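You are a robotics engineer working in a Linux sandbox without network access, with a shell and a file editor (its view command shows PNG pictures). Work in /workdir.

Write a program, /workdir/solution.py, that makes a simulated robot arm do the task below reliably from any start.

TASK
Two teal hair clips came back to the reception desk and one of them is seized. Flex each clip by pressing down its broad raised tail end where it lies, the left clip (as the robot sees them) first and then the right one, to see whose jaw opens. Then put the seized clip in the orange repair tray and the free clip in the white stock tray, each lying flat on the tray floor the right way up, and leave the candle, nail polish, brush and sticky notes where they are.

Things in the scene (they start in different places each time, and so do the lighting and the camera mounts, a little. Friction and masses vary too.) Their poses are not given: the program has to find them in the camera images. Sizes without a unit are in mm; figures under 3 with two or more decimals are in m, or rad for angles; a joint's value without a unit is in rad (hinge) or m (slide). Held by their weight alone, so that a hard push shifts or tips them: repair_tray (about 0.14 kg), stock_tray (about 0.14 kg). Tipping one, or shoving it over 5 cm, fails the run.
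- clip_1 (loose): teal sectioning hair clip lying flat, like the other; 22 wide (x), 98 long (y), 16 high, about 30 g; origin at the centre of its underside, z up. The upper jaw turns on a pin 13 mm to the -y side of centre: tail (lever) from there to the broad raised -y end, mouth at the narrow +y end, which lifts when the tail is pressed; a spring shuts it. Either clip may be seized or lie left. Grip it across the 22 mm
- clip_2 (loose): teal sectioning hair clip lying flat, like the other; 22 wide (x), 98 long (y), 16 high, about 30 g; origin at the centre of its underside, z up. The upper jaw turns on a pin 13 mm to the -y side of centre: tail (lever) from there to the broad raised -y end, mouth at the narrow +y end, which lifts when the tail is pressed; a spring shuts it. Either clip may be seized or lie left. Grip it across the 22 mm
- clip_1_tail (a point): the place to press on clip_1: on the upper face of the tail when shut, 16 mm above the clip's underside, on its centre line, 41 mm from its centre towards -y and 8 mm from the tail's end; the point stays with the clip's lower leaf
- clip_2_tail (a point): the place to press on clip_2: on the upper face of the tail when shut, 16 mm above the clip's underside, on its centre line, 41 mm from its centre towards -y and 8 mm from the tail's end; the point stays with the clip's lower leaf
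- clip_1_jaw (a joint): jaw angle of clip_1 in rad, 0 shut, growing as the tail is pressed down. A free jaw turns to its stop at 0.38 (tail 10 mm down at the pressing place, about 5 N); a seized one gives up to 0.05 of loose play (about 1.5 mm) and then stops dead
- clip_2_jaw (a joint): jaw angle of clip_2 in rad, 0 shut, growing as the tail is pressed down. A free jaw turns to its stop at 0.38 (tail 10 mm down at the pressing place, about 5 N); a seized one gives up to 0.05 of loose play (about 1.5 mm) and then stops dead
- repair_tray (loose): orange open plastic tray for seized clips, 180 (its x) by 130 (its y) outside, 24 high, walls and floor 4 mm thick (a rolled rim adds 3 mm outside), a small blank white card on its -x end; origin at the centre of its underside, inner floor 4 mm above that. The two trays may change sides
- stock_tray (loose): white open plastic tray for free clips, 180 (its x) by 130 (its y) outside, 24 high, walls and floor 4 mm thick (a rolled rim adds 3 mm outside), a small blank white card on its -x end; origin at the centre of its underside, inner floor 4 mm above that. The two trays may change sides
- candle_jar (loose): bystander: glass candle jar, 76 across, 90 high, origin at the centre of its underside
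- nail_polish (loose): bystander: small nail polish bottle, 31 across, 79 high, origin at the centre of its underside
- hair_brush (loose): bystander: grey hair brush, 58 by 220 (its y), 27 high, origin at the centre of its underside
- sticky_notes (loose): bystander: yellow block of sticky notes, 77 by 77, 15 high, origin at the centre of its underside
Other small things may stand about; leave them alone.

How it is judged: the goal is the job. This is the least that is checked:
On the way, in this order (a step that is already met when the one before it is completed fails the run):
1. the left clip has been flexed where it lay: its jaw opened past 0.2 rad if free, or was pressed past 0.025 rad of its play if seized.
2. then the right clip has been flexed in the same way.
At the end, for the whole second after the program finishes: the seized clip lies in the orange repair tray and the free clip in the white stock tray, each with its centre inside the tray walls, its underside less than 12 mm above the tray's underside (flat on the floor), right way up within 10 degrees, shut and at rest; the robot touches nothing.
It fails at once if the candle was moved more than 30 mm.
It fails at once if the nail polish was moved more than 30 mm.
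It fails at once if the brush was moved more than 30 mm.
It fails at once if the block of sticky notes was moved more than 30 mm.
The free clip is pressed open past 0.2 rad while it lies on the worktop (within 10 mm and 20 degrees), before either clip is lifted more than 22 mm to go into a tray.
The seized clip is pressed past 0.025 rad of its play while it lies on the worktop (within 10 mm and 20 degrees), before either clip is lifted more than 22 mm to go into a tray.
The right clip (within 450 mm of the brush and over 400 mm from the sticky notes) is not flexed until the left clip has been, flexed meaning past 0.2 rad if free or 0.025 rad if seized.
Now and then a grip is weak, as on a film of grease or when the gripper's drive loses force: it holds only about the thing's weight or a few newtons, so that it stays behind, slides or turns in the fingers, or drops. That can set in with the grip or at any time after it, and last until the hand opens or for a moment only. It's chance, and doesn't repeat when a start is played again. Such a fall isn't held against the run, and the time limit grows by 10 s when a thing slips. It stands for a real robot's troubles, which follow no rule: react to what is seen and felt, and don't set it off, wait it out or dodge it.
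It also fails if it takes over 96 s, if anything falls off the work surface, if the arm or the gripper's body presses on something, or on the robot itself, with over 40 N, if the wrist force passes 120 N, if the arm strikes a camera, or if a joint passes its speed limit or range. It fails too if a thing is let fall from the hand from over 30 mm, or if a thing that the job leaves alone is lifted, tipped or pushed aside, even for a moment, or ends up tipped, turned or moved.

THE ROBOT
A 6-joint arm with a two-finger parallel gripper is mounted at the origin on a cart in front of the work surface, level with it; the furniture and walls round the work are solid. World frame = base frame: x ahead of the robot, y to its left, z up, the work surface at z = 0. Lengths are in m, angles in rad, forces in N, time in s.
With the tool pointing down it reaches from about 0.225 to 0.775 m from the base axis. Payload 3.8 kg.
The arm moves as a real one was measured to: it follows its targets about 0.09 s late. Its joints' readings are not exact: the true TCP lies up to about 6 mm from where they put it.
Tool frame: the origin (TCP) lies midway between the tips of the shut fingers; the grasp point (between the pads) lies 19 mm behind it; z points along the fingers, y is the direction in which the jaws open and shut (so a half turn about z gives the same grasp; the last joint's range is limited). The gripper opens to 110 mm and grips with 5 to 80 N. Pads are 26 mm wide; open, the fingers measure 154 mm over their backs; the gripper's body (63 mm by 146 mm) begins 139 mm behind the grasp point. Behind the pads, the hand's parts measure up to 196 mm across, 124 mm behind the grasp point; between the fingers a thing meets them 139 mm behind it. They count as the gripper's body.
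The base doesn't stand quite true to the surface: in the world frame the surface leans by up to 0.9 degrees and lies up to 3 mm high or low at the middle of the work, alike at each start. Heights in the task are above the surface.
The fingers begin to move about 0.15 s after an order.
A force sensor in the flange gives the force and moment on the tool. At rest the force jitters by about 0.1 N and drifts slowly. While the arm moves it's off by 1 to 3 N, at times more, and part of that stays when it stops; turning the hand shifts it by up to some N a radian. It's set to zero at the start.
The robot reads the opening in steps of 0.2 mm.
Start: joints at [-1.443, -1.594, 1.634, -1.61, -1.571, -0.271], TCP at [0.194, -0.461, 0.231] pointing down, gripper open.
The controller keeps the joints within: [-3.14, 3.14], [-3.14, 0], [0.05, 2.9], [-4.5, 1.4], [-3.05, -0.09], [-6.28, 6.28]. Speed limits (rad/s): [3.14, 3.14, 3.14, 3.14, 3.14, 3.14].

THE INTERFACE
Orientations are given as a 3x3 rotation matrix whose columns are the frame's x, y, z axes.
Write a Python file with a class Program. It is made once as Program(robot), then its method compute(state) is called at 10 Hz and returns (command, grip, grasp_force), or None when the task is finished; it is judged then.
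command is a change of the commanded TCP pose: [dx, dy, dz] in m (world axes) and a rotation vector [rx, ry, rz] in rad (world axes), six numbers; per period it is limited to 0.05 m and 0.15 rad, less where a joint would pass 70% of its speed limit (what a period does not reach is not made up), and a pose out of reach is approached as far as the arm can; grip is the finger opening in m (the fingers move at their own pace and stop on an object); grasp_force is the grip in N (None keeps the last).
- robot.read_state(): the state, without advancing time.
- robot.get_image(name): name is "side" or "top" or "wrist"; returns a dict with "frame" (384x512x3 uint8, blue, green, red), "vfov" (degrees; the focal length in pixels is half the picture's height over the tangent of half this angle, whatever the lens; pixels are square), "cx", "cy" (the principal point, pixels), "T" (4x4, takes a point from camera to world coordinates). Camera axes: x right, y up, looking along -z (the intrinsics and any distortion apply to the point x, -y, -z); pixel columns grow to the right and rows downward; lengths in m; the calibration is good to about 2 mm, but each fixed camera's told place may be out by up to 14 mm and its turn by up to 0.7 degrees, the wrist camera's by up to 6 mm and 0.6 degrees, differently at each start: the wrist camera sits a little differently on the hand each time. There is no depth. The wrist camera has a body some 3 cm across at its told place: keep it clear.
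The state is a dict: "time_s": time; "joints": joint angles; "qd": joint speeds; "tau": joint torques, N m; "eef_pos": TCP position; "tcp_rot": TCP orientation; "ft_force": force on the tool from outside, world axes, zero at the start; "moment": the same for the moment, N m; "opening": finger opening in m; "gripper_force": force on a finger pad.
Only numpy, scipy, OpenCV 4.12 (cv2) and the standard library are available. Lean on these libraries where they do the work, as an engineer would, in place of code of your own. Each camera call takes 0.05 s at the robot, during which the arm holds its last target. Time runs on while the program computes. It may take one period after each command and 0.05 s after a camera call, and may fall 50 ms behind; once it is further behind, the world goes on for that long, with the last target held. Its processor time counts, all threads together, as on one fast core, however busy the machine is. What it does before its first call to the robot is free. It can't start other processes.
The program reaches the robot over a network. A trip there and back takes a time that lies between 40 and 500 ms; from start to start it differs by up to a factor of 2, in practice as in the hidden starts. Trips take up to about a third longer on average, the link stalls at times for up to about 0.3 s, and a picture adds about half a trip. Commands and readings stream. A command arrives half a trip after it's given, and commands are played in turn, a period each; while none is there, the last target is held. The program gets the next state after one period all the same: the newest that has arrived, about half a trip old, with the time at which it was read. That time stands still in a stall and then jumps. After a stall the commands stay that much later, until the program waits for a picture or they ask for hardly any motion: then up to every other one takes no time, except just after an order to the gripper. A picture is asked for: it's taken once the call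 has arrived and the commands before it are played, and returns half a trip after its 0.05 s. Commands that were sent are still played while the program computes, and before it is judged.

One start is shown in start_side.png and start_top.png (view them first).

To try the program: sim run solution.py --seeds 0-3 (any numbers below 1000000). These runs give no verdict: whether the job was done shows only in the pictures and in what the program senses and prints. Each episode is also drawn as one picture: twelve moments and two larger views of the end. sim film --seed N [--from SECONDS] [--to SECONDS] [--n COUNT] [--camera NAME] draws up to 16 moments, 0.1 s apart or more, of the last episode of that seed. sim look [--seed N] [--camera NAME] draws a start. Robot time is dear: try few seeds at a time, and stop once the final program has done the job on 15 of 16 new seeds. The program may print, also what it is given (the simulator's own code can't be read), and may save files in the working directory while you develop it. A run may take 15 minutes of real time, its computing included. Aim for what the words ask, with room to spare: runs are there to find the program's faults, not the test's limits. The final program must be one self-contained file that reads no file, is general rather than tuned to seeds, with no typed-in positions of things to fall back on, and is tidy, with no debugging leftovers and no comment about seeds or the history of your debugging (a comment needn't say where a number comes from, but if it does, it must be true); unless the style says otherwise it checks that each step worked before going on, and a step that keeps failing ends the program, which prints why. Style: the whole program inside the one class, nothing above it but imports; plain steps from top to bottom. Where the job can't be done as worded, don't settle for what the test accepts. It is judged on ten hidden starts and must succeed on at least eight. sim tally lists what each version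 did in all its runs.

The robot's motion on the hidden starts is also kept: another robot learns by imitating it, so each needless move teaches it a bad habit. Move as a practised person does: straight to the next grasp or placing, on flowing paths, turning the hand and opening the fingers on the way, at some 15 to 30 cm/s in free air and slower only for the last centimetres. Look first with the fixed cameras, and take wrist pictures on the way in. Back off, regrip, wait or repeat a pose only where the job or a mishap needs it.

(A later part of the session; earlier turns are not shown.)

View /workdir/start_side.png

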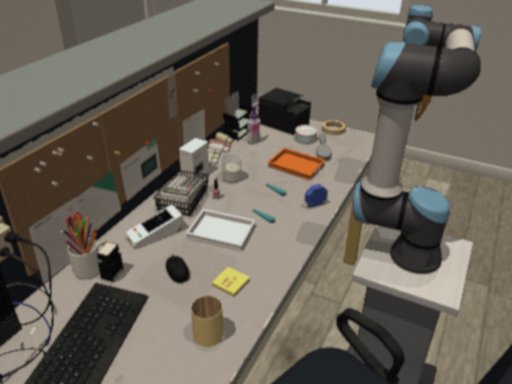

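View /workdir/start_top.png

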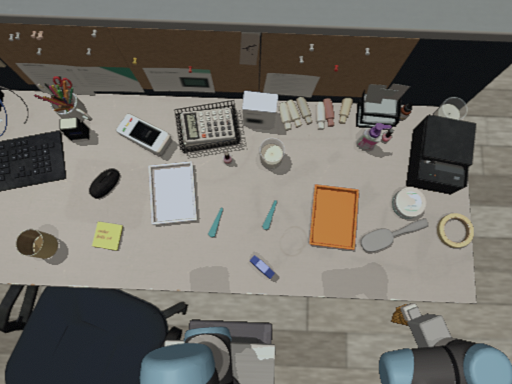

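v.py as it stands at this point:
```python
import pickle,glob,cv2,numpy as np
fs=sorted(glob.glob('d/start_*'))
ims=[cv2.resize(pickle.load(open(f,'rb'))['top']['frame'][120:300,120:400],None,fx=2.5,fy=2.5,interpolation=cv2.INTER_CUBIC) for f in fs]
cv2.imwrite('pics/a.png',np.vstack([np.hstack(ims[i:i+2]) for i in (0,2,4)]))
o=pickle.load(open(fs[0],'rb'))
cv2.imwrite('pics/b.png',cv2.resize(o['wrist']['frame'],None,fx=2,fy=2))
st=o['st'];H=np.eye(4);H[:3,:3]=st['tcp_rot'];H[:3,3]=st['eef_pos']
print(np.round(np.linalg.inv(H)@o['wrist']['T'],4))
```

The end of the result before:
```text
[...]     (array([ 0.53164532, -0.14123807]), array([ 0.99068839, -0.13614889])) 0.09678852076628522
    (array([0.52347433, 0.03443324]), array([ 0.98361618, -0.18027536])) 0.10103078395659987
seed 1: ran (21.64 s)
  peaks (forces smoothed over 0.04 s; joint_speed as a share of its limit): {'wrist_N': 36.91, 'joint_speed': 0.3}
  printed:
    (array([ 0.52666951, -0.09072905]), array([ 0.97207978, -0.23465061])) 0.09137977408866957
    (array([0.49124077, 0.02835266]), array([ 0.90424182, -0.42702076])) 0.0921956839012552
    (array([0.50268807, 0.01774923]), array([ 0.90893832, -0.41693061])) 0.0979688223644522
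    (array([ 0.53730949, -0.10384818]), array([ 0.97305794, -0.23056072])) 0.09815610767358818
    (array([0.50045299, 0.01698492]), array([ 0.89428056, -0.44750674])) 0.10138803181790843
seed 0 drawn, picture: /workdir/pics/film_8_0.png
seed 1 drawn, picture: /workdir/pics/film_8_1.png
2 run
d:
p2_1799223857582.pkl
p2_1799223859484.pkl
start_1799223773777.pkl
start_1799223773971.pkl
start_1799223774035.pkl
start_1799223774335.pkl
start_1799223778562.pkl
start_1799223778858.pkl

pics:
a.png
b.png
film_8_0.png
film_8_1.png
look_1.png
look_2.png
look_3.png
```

```bash
cd /workdir; cat > v.py <<'E'
import pickle,glob,cv2,numpy as np
np.set_printoptions(precision=2,suppress=True,linewidth=200)
for j,f in enumerate(sorted(glob.glob('d/p2_*'))):
    log,ims=pickle.load(open(f,'rb'))
    w=[cv2.resize(i[2]['frame'][40:340,130:380],None,fx=2,fy=2,interpolation=cv2.INTER_CUBIC) for i in ims if i[0]=='wrist'][1:]
    w=w[:6]+w[6:8]
    cv2.imwrite('pics/w%d.png'%j,np.vstack([np.hstack(w[:4]),np.hstack(w[4:])]))
    for t,st,p in log:
        if t in('press0','press1','close','lift'): print(t,'%.2f'%st['time_s'],'%.1f'%(p[2]*1e3),st['eef_pos']*1e3,st['ft_force'],'%.1f %.1f'%(st['opening']*1e3,st['gripper_force']))
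E
python3 v.py
```

View /workdir/pics/w0.png

View /workdir/pics/film_8_0.png

```text
press0 4.95 27.3 [486.98  39.82  27.99] [-5.47 -1.58 -0.12] 0.5 0.0
press0 5.26 26.6 [487.    39.83  28.01] [-5.61 -1.74 -0.  ] 0.5 0.0
press0 5.38 25.9 [487.    39.82  27.99] [-5.62 -1.58  0.12] 0.5 0.0
press0 5.48 25.2 [487.03  39.81  27.49] [-5.55 -1.85 -0.  ] 0.5 0.0
press0 5.59 24.5 [487.01  39.82  26.73] [-5.95 -1.71  0.02] 0.5 0.0
press0 5.67 23.8 [487.01  39.81  26.16] [-5.26 -1.81  0.22] 0.5 0.0
press0 5.79 23.1 [487.    39.82  25.32] [-5.33 -1.97  0.26] 0.5 0.0
press0 5.88 22.4 [487.    39.82  24.73] [-5.32 -1.73  0.21] 0.5 0.0
press0 5.99 21.7 [487.    39.85  23.93] [-5.26 -1.34  0.03] 0.5 0.0
press0 6.09 21.0 [487.    39.83  23.22] [-5.31 -1.45 -0.21] 0.5 0.0
press0 6.17 20.3 [487.    39.82  22.7 ] [-5.64 -1.46  0.15] 0.5 0.0
press0 6.28 19.6 [487.01  39.83  21.88] [-5.72 -1.61 -0.25] 0.5 0.0
press0 6.38 18.9 [487.    39.83  21.25] [-5.04 -1.45 -0.13] 0.5 0.0
press0 6.49 18.2 [487.    39.83  20.42] [-5.54 -1.58  0.09] 0.5 0.0
press0 6.57 17.5 [487.01  39.83  19.89] [-5.72 -1.9  -0.02] 0.5 0.0
press0 6.68 16.8 [487.    39.82  19.08] [-5.29 -1.49  0.38] 0.5 0.1
press0 6.78 16.1 [487.03  39.81  18.47] [-5.93 -1.57  0.7 ] 0.5 0.3
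press0 6.88 15.4 [487.    39.83  17.71] [-6.1  -1.23  1.03] 0.5 0.4
press0 6.98 14.7 [487.01  39.83  17.02] [-6.48 -1.28  2.09] 0.5 0.9
press0 7.07 14.0 [487.1   39.82  16.56] [-7.53 -1.3   5.46] 0.5 2.6
press0 7.17 13.3 [487.22  39.8   16.01] [-9.32 -0.72 10.59] 0.5 5.2
press0 7.29 13.3 [487.34  39.77  15.44] [-11.42  -0.54  16.25] 0.5 8.1
press0 7.39 13.3 [487.43  39.76  14.93] [-12.97  -0.58  21.08] 0.5 10.3
press0 7.48 13.3 [487.51  39.74  14.56] [-14.69  -0.35  25.68] 0.5 12.8
press0 7.58 13.3 [487.54  39.74  14.47] [-15.22  -0.26  26.81] 0.5 13.2
press0 7.67 13.3 [487.55  39.75  14.48] [-15.36  -0.24  26.73] 0.5 13.2
press1 10.90 27.3 [ 491.01 -135.66   27.98] [-5.67 -1.5   0.57] 0.5 0.0
press1 11.25 26.6 [ 491.04 -135.66   28.01] [-5.73 -1.69  0.26] 0.5 0.0
press1 11.35 25.9 [ 491.05 -135.68   27.9 ] [-5.88 -1.53  0.37] 0.5 0.0
press1 11.45 25.2 [ 491.04 -135.67   27.31] [-5.77 -1.64  0.05] 0.5 0.0
press1 11.55 24.5 [ 491.04 -135.67   26.61] [-5.47 -1.38  0.19] 0.5 0.0
press1 11.64 23.8 [ 491.04 -135.66   25.97] [-5.89 -1.77  0.62] 0.5 0.0
press1 11.73 23.1 [ 491.03 -135.66   25.32] [-5.13 -1.85  0.2 ] 0.5 0.0
press1 11.83 22.4 [ 491.03 -135.67   24.62] [-5.47 -1.79 -0.03] 0.5 0.0
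press1 11.93 21.7 [ 491.03 -135.67   23.93] [-4.91 -1.79  0.13] 0.5 0.0
press1 12.03 21.0 [ 491.03 -135.67   23.28] [-5.44 -2.14 -0.23] 0.5 0.0
press1 12.15 20.3 [ 491.03 -135.66   22.4 ] [-5.16 -1.82  0.07] 0.5 0.0
press1 12.24 19.6 [ 491.02 -135.67   21.75] [-5.53 -1.56  0.02] 0.5 0.0
press1 12.32 18.9 [ 491.05 -135.67   21.26] [-5.61 -1.42  0.02] 0.5 0.0
press1 12.44 18.2 [ 491.04 -135.68   20.39] [-6.09 -1.23  0.84] 0.5 0.3
press1 12.54 17.5 [ 491.04 -135.67   19.69] [-5.77 -1.52  1.08] 0.5 0.4
press1 12.62 16.8 [ 491.04 -135.69   19.19] [-5.92 -1.48  1.41] 0.5 0.5
press1 12.75 16.1 [ 491.05 -135.7    18.27] [-6.42 -1.49  2.  ] 0.5 0.7
press1 12.83 15.4 [ 491.04 -135.71   17.7 ] [-6.1  -1.48  2.18] 0.5 0.9
press1 12.94 14.7 [ 491.06 -135.72   16.97] [-6.28 -1.78  2.53] 0.5 1.1
press1 13.05 14.0 [ 491.05 -135.72   16.21] [-6.42 -1.75  3.04] 0.5 1.4
press1 13.15 13.3 [ 491.09 -135.74   15.58] [-6.32 -1.62  3.26] 0.5 1.5
press1 13.24 12.6 [ 491.08 -135.75   14.98] [-7.   -1.62  3.53] 0.5 1.7
press1 13.35 11.9 [ 491.08 -135.73   14.23] [-7.22 -1.69  4.15] 0.5 1.9
press1 13.45 11.2 [ 491.09 -135.75   13.55] [-7.79 -1.13  4.55] 0.5 2.1
press1 13.53 10.5 [ 491.09 -135.76   12.98] [-7.59 -0.96  4.43] 0.5 2.3
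press1 13.64 9.8 [ 491.12 -135.78   12.26] [-7.47 -1.8   4.59] 0.5 2.5
press1 13.73 9.1 [ 491.14 -135.78   11.63] [-7.11 -1.37  5.22] 0.5 2.6
press1 13.85 8.4 [ 491.16 -135.81   10.85] [-7.34 -1.28  5.73] 0.5 2.8
press1 13.95 7.7 [ 491.2  -135.79   10.16] [-7.91 -1.11  6.15] 0.5 3.0
press1 14.05 7.0 [ 491.28 -135.86    9.57] [-8.22 -0.54  9.02] 0.5 4.5
press1 14.14 6.3 [ 491.39 -135.92    9.12] [-9.   -0.1  12.49] 0.5 6.4
press1 14.22 6.3 [ 491.5  -135.98    8.72] [-10.22   0.54  16.57] 0.5 8.4
press1 14.34 6.3 [ 491.63 -136.03    8.17] [-12.26   1.1   22.49] 0.5 11.5
press1 14.45 6.3 [ 491.74 -136.09    7.77] [-14.23   1.98  28.21] 0.5 14.5
press1 14.55 6.3 [ 491.76 -136.11    7.76] [-14.6    2.2   28.73] 0.5 14.7
press1 14.64 6.3 [ 491.77 -136.1     7.76] [-14.55   1.99  28.4 ] 0.5 14.7
close 17.13 6.0 [ 519.77 -139.61   15.69] [-5.76 -1.62  0.62] 45.0 0.0
close 17.22 6.0 [ 519.69 -139.6    10.33] [-5.58 -1.91 -0.75] 45.0 0.0
close 17.34 6.0 [ 519.62 -139.54    6.37] [-5.56 -2.   -0.5 ] 45.0 0.0
close 17.43 6.0 [ 519.7  -139.59    5.99] [-5.62 -2.16 -0.01] 43.4 0.0
close 17.54 6.0 [ 519.74 -139.6     5.97] [-5.6  -2.35  0.16] 18.6 20.0
close 17.62 6.0 [ 519.75 -139.6     6.  ] [-5.67 -2.36 -0.27] 18.6 20.0
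close 17.73 6.0 [ 519.75 -139.62    5.99] [-5.67 -2.24 -0.37] 18.6 20.0
close 17.83 6.0 [ 519.76 -139.61    6.  ] [-5.85 -2.22 -0.34] 18.6 20.0
close 17.94 6.0 [ 519.75 -139.6     6.  ] [-5.74 -2.38 -0.23] 18.6 20.0
close 18.03 6.0 [ 519.75 -139.61    6.  ] [-5.64 -2.31 -0.1 ] 18.6 20.0
close 18.13 6.0 [ 519.75 -139.6     5.99] [-5.71 -2.25 -0.03] 18.6 20.0
close 18.24 6.0 [ 519.75 -139.61    5.99] [-5.66 -2.35 -0.37] 18.6 20.0
lift 18.34 11.2 [ 519.76 -139.61    6.  ] [-5.65 -2.44 -0.3 ] 18.6 20.0
lift 18.73 20.8 [ 519.73 -139.59    5.98] [-5.61 -2.08 -0.1 ] 18.6 20.0
lift 18.86 26.0 [ 519.58 -139.52    7.03] [-5.52 -1.69 -1.06] 18.6 20.0
lift 18.94 26.0 [ 519.55 -139.51   11.22] [-5.35 -1.69 -1.53] 18.6 20.0
lift 19.05 26.0 [ 519.81 -139.64   20.1 ] [-5.19 -2.13 -0.08] 18.6 20.0
lift 19.16 26.0 [ 519.97 -139.72   25.39] [-5.85 -1.71  0.25] 18.6 20.0
lift 19.23 26.0 [ 519.87 -139.67   26.01] [-5.82 -1.15 -0.36] 18.6 20.0
press0 4.87 27.3 [465.31  34.86  27.97] [1.98 2.63 0.51] 0.5 0.0
press0 5.29 26.6 [465.41  34.85  28.  ] [1.52 2.65 0.68] 0.5 0.0
press0 5.40 25.9 [465.42  34.85  27.96] [1.68 2.43 0.82] 0.5 0.0
press0 5.50 25.2 [465.43  34.84  27.5 ] [1.59 2.36 0.57] 0.5 0.0
press0 5.61 24.5 [465.44  34.83  26.8 ] [1.35 2.74 0.45] 0.5 0.0
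press0 5.71 23.8 [465.41  34.85  26.1 ] [1.32 2.56 0.19] 0.5 0.0
press0 5.81 23.1 [465.42  34.85  25.49] [1.28 2.38 0.34] 0.5 0.0
press0 5.89 22.4 [465.43  34.85  25.  ] [1.25 2.66 0.22] 0.5 0.0
press0 6.02 21.7 [465.42  34.85  24.14] [1.26 2.84 0.17] 0.5 0.0
press0 6.12 21.0 [465.43  34.85  23.46] [1.45 2.77 0.25] 0.5 0.0
press0 6.22 20.3 [465.42  34.84  22.75] [1.19 2.85 0.41] 0.5 0.0
press0 6.31 19.6 [465.43  34.84  22.11] [1.24 2.73 0.26] 0.5 0.0
press0 6.41 18.9 [465.42  34.84  21.41] [1.1  2.72 0.45] 0.5 0.0
press0 6.51 18.2 [465.43  34.85  20.71] [1.86 2.53 0.32] 0.5 0.0
press0 6.59 17.5 [465.41  34.85  20.12] [1.83 2.76 0.15] 0.5 0.0
press0 6.71 16.8 [465.41  34.84  19.3 ] [1.35 2.68 0.67] 0.5 0.0
press0 6.81 16.1 [465.41  34.85  18.6 ] [1.91 2.99 0.23] 0.5 0.0
press0 6.91 15.4 [465.44  34.84  17.93] [1.49 2.73 0.78] 0.5 0.3
press0 7.01 14.7 [465.44  34.84  17.24] [1.57 2.66 1.31] 0.5 0.4
press0 7.10 14.0 [465.44  34.85  16.6 ] [1.27 2.63 1.42] 0.5 0.5
press0 7.19 13.3 [465.45  34.86  15.98] [0.8  2.78 1.77] 0.5 0.7
press0 7.28 12.6 [465.47  34.86  15.35] [1.06 2.58 2.02] 0.5 0.9
press0 7.41 11.9 [465.47  34.86  14.49] [0.58 2.59 2.89] 0.5 1.1
press0 7.51 11.2 [465.49  34.86  13.81] [0.23 2.82 3.25] 0.5 1.3
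press0 7.61 10.5 [465.49  34.86  13.12] [0.29 3.17 3.3 ] 0.5 1.5
press0 7.70 9.8 [465.52  34.85  12.51] [0.66 2.83 3.8 ] 0.5 1.7
press0 7.80 9.1 [465.5   34.86  11.81] [0.3  2.98 4.72] 0.5 1.9
press0 7.92 8.4 [465.51  34.85  11.01] [-0.02  2.79  4.59] 0.5 2.1
press0 7.99 7.7 [465.52  34.84  10.5 ] [0.48 2.9  5.35] 0.5 2.3
press0 8.09 7.0 [465.54  34.85   9.82] [0.06 2.96 5.57] 0.5 2.5
press0 8.22 6.3 [465.57  34.83   8.97] [0.13 3.34 5.39] 0.5 2.7
press0 8.31 5.6 [465.59  34.82   8.35] [-0.2   3.02  6.18] 0.5 2.8
press0 8.41 4.9 [465.64  34.8    7.69] [-0.06  3.01  6.39] 0.5 3.0
press0 8.51 4.2 [465.74  34.78   7.09] [-1.    2.94 10.09] 0.5 4.8
press0 8.59 3.5 [465.85  34.75   6.66] [-2.14  3.35 13.66] 0.5 6.8
press0 8.67 3.5 [465.97  34.72   6.3 ] [-3.7   3.64 17.45] 0.5 8.7
press0 8.77 3.5 [466.09  34.7    5.81] [-5.15  3.87 22.98] 0.5 11.6
press0 8.91 3.5 [466.3   34.67   5.22] [-10.24   4.73  34.54] 0.5 17.6
press0 9.01 3.5 [466.59  34.7    5.14] [-9.    5.34 35.5 ] 0.5 18.0
press0 9.11 3.5 [466.61  34.7    5.14] [-9.04  5.13 35.49] 0.5 18.1
press1 12.24 27.3 [497.32 -94.36  27.94] [1.68 3.49 0.38] 0.5 0.0
press1 12.67 26.6 [497.42 -94.4   28.01] [1.54 3.5  0.36] 0.5 0.0
press1 12.77 25.9 [497.43 -94.4   27.97] [1.4  3.36 0.63] 0.5 0.0
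press1 12.88 25.2 [497.42 -94.38  27.45] [1.74 3.64 0.24] 0.5 0.0
press1 12.97 24.5 [497.42 -94.39  26.87] [1.98 3.34 0.33] 0.5 0.0
press1 13.07 23.8 [497.42 -94.41  26.2 ] [1.62 3.66 0.5 ] 0.5 0.0
press1 13.17 23.1 [497.41 -94.4   25.55] [1.54 3.51 0.59] 0.5 0.0
press1 13.28 22.4 [497.42 -94.4   24.8 ] [1.69 3.55 0.42] 0.5 0.0
press1 13.36 21.7 [497.42 -94.39  24.22] [1.88 3.36 0.54] 0.5 0.0
press1 13.48 21.0 [497.42 -94.4   23.34] [1.76 3.4  0.57] 0.5 0.0
press1 13.57 20.3 [497.42 -94.39  22.76] [1.89 3.39 0.54] 0.5 0.0
press1 13.68 19.6 [497.42 -94.39  22.  ] [1.79 3.34 0.37] 0.5 0.0
press1 13.78 18.9 [497.41 -94.4   21.34] [ 1.98  3.66 -0.02] 0.5 0.0
press1 13.88 18.2 [497.41 -94.39  20.64] [1.95 3.56 0.11] 0.5 0.0
press1 13.96 17.5 [497.43 -94.41  20.08] [1.41 3.7  0.43] 0.5 0.2
press1 14.06 16.8 [497.43 -94.4   19.39] [1.49 3.65 0.89] 0.5 0.4
press1 14.18 16.1 [497.44 -94.41  18.54] [1.87 3.43 1.7 ] 0.5 0.5
press1 14.28 15.4 [497.49 -94.43  17.97] [0.58 3.98 4.25] 0.5 1.9
press1 14.38 14.7 [497.59 -94.49  17.46] [-1.15  4.48  8.75] 0.5 4.1
press1 14.47 14.0 [497.69 -94.54  16.99] [-2.9   5.27 13.37] 0.5 6.6
press1 14.57 14.0 [497.87 -94.62  16.6 ] [-3.67  5.45 17.74] 0.5 8.8
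press1 14.68 14.0 [498.07 -94.71  16.11] [-5.08  6.3  24.07] 0.5 11.8
press1 14.77 14.0 [498.21 -94.77  15.77] [-6.23  6.73 28.62] 0.5 14.1
press1 14.87 14.0 [498.33 -94.85  15.62] [-7.    6.98 30.53] 0.5 15.1
press1 14.93 14.0 [498.35 -94.85  15.62] [-7.05  7.14 30.62] 0.5 15.0
close 17.52 6.0 [ 525.69 -101.11   20.26] [2.06 3.37 0.18] 45.0 0.0
close 17.62 6.0 [ 525.59 -101.06   12.8 ] [ 1.3   3.72 -0.19] 45.0 0.0
close 17.75 6.0 [ 525.51 -101.03    6.95] [ 1.8   3.71 -0.02] 45.0 0.0
close 17.84 6.0 [ 525.52 -101.05    6.01] [1.73 3.95 0.5 ] 45.0 0.0
close 17.95 6.0 [ 525.61 -101.09    5.98] [1.76 3.72 0.79] 19.1 9.4
close 18.05 6.0 [ 525.63 -101.07    6.  ] [1.62 3.79 0.64] 18.5 19.9
close 18.13 6.0 [ 525.63 -101.06    5.99] [1.5  3.85 0.6 ] 18.5 19.9
close 18.22 6.0 [ 525.63 -101.07    6.  ] [1.66 3.86 0.7 ] 18.5 19.9
close 18.34 6.0 [ 525.64 -101.08    6.01] [1.74 3.89 0.54] 18.5 19.9
close 18.43 6.0 [ 525.64 -101.08    6.01] [1.47 3.66 0.4 ] 18.5 19.9
close 18.54 6.0 [ 525.65 -101.08    6.01] [1.71 3.86 0.59] 18.5 19.9
close 18.64 6.0 [ 525.63 -101.08    6.  ] [1.75 3.71 0.62] 18.5 19.9
lift 18.74 11.2 [ 525.63 -101.07    6.  ] [1.57 3.9  0.56] 18.5 19.9
lift 19.11 20.8 [ 525.63 -101.07    5.99] [1.44 3.58 0.59] 18.5 19.9
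lift 19.23 26.0 [ 525.52 -101.04    6.24] [ 1.98  3.27 -0.87] 18.5 19.9
lift 19.31 26.0 [ 525.45 -101.      8.72] [ 2.3   3.24 -1.09] 18.5 19.9
lift 19.43 26.0 [ 525.54 -101.04   17.49] [2.   3.29 0.29] 18.5 19.9
lift 19.52 26.0 [ 525.77 -101.13   24.05] [1.61 2.88 0.1 ] 18.5 19.9
lift 19.62 26.0 [ 525.77 -101.13   25.96] [ 1.48  3.25 -0.34] 18.5 19.9
```

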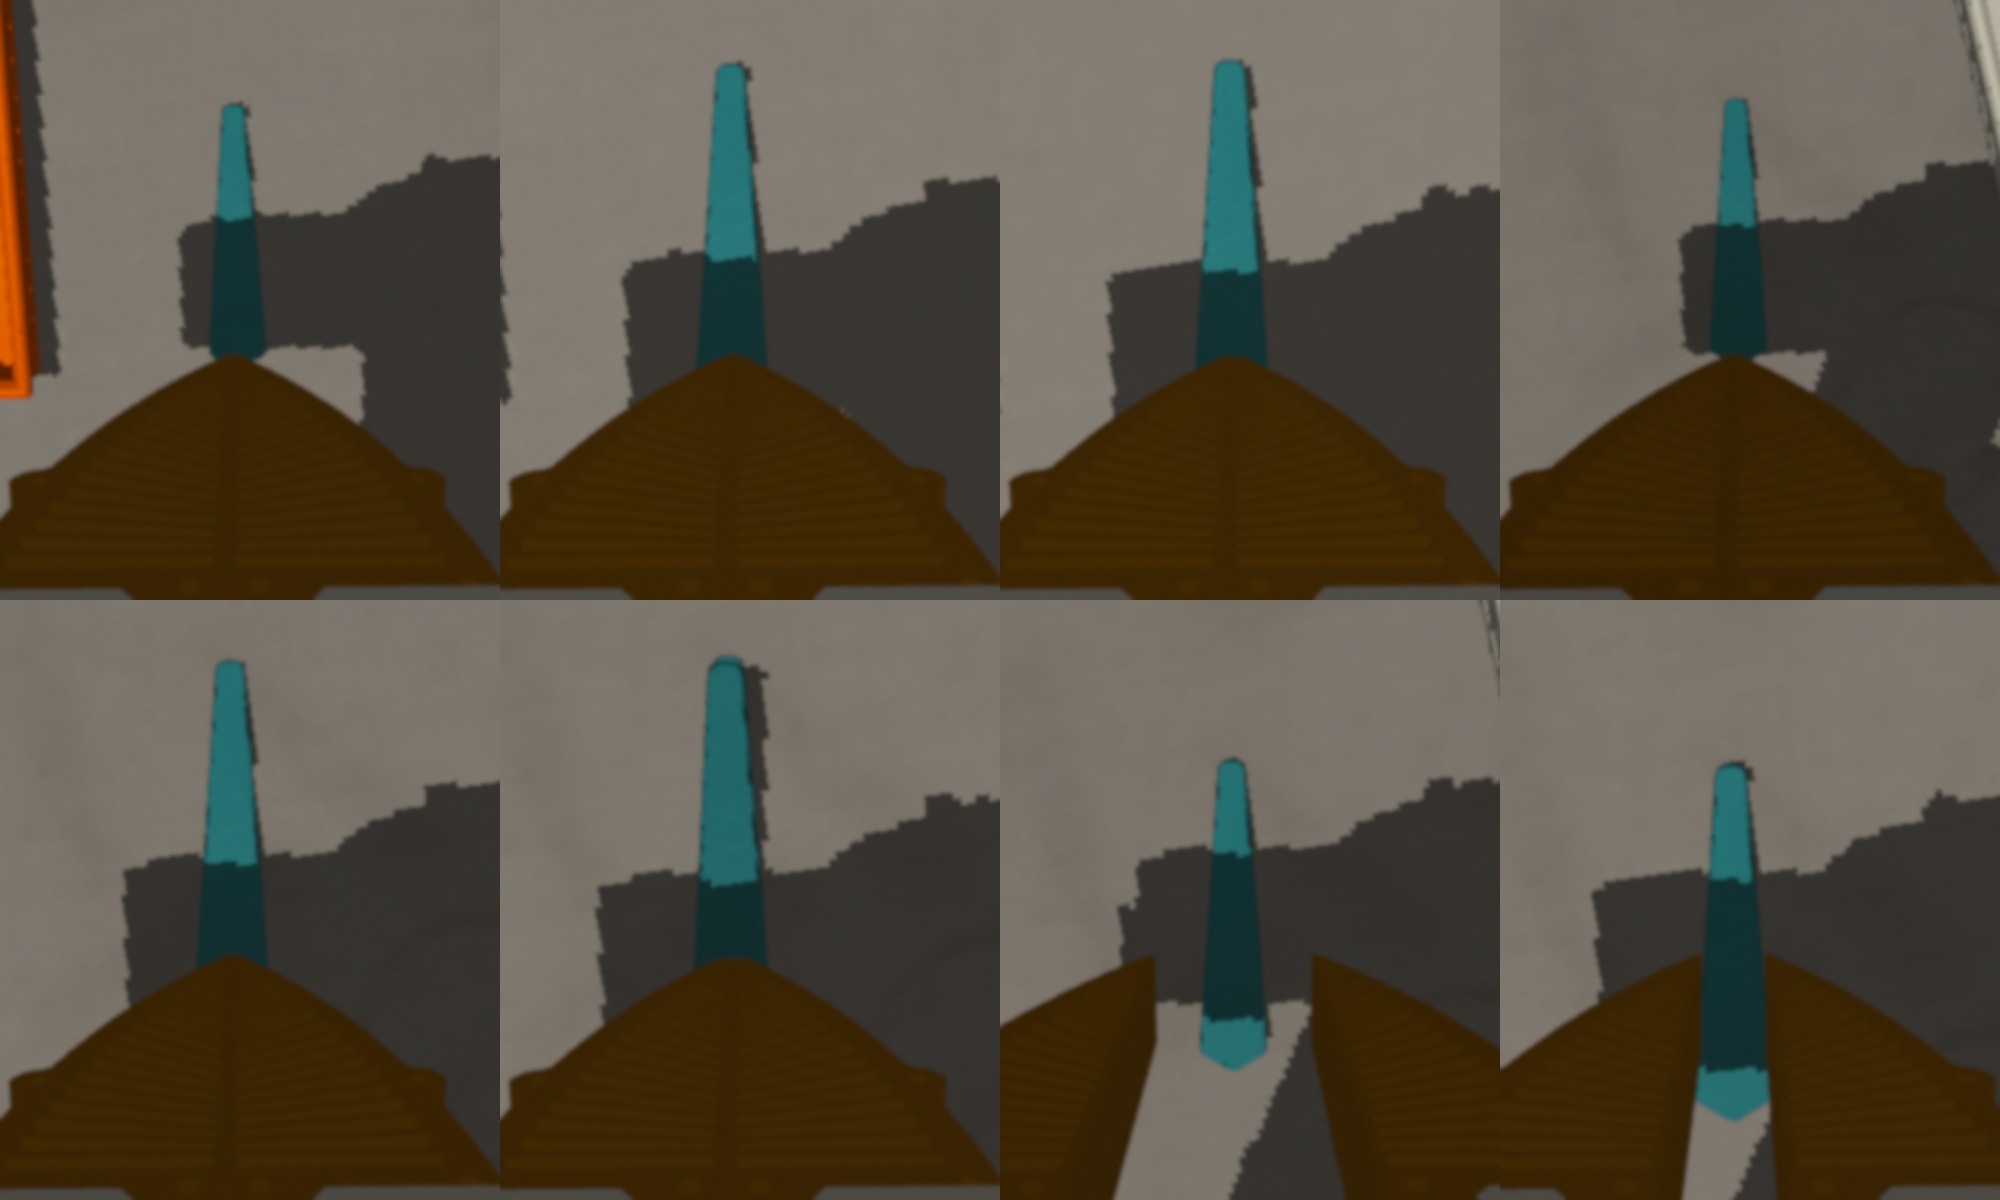

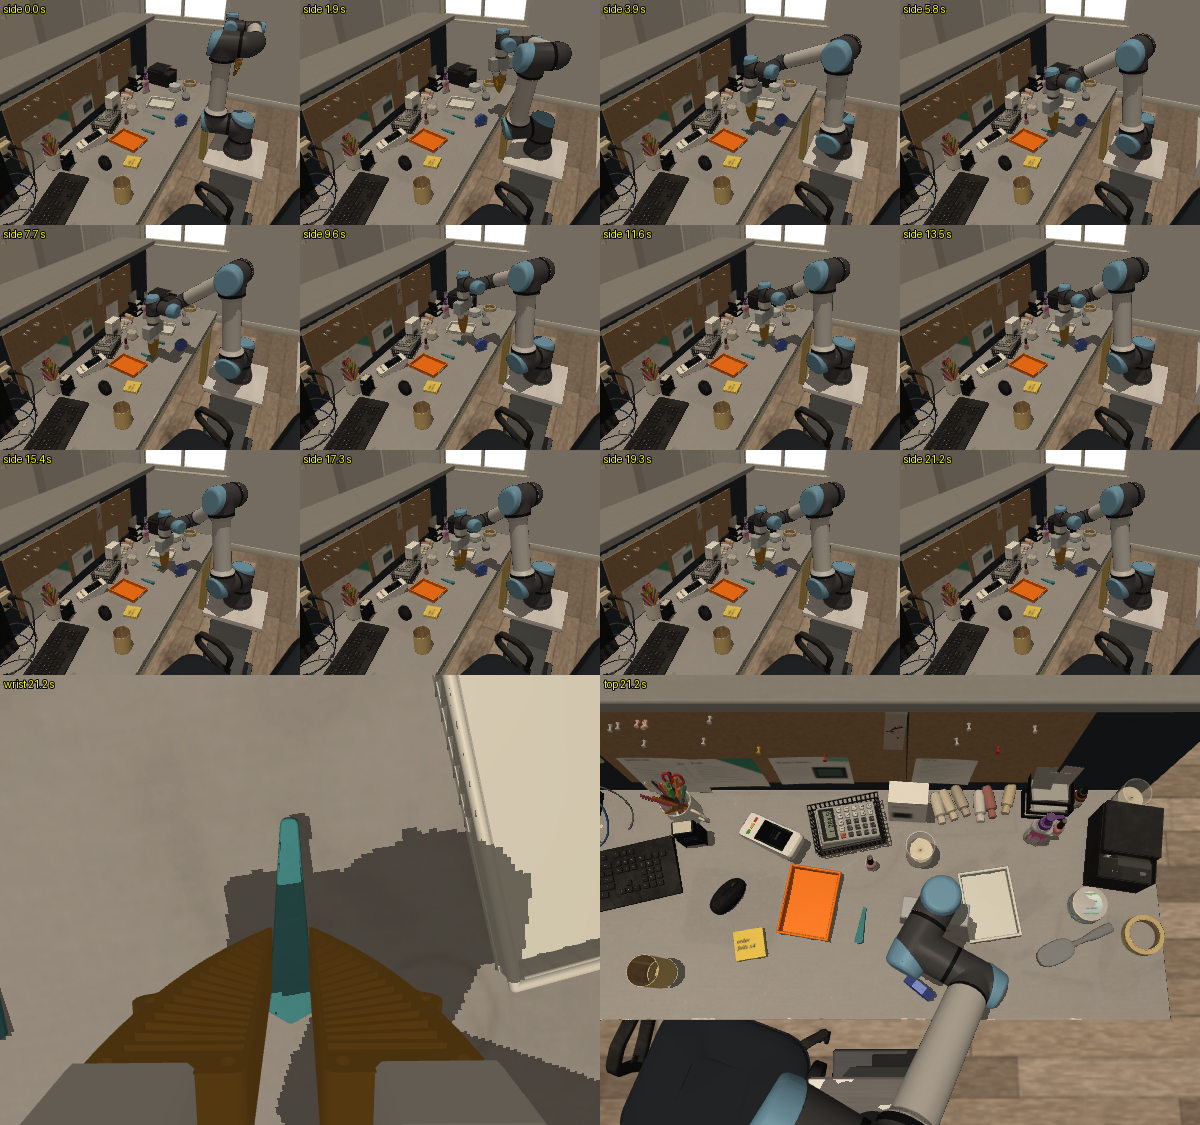

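```bash
cd /workdir; mkdir -p looks; time (for s in $(seq 100 147); do p=$(sim look --seed $s --camera top | awk '{print $2}'); mv $p looks/$s.png; done); cat > v.py <<'E'
import pickle,glob,cv2,numpy as np
ims=[cv2.imread(f) for f in sorted(glob.glob('looks/*'))]; print(ims[0].shape)
ims=[i[120:300,110:410] for i in ims]
cv2.imwrite('pics/a.png',np.vstack([np.hstack(ims[i:i+6]) for i in range(0,48,6)]))
ims=[pickle.load(open(f,'rb'))['wrist']['frame'][180:290,110:380] for f in sorted(glob.glob('d/start_*'))]
cv2.imwrite('pics/b.png',cv2.resize(np.vstack([np.hstack(ims[i:i+2]) for i in (0,2,4)]),None,fx=3,fy=3))
for im in ims:
    h=cv2.cvtColor(im,cv2.COLOR_BGR2HSV); m=cv2.inRange(h,(10,200,20),(28,255,255))
    o=[]
    for sl,off in ((slice(0,135),110),(slice(135,270),245)):
        v,u=np.nonzero(m[:,sl]); k=v<=v.min()+1; o.append((u[k].mean()+off,v.min()+180))
    print(o, h[100,10])
for f in sorted(glob.glob('d/p2_*')):
  for n,t,im,st in pickle.load(open(f,'rb'))[1]:
    if n=='wrist':
        h=cv2.cvtColor(im['frame'],cv2.COLOR_BGR2HSV); m=cv2.inRange(h,(10,200,20),(28,255,255))[190:260,200:290]
        if m.any():
            v,u=np.nonzero(m);k=v<=v.min()+3; print(t,st['opening'],u[k].mean()+200,v.min()+190)
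E
python3 v.py
```

View /workdir/pics/a.png

View /workdir/pics/b.png

```text
(384, 512, 3)
[(np.float64(142.83333333333334), np.int64(213)), (np.float64(344.57142857142856), np.int64(213))] [ 18 235  51]
[(np.float64(146.22222222222223), np.int64(218)), (np.float64(346.45454545454544), np.int64(220))] [ 17 248  34]
[(np.float64(137.0), np.int64(217)), (np.float64(338.2857142857143), np.int64(217))] [ 16 244  46]
[(np.float64(144.85714285714286), np.int64(219)), (np.float64(347.45454545454544), np.int64(219))] [ 18 250  49]
[(np.float64(145.5), np.int64(209)), (np.float64(347.25), np.int64(210))] [ 18 228  38]
[(np.float64(146.41666666666666), np.int64(203)), (np.float64(347.9230769230769), np.int64(205))] [ 18 248  36]
go 0.000495 246.4237288135593 219
go 0.000495 246.14285714285714 219
press0 0.000495 246.3793103448276 219
go 0.000495 246.5128205128205 218
go 0.000495 246.1076923076923 219
press1 0.000495 246.31578947368422 220
up 0.045045 236.88 218
close 0.018645 247.77142857142857 218
lift 0.018645 247.94594594594594 218
go 0.000495 235.96969696969697 217
go 0.000495 235.81355932203388 217
press0 0.000495 235.58947368421053 219
go 0.000495 236.0 217
go 0.000495 235.66666666666666 217
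press1 0.000495 235.6 218
up 0.045045 281.0 217
close 0.01848 232.3181818181818 217
lift 0.01848 232.8846153846154 217

real	1m37.725s
user	0m1.756s
sys	0m0.535s
```

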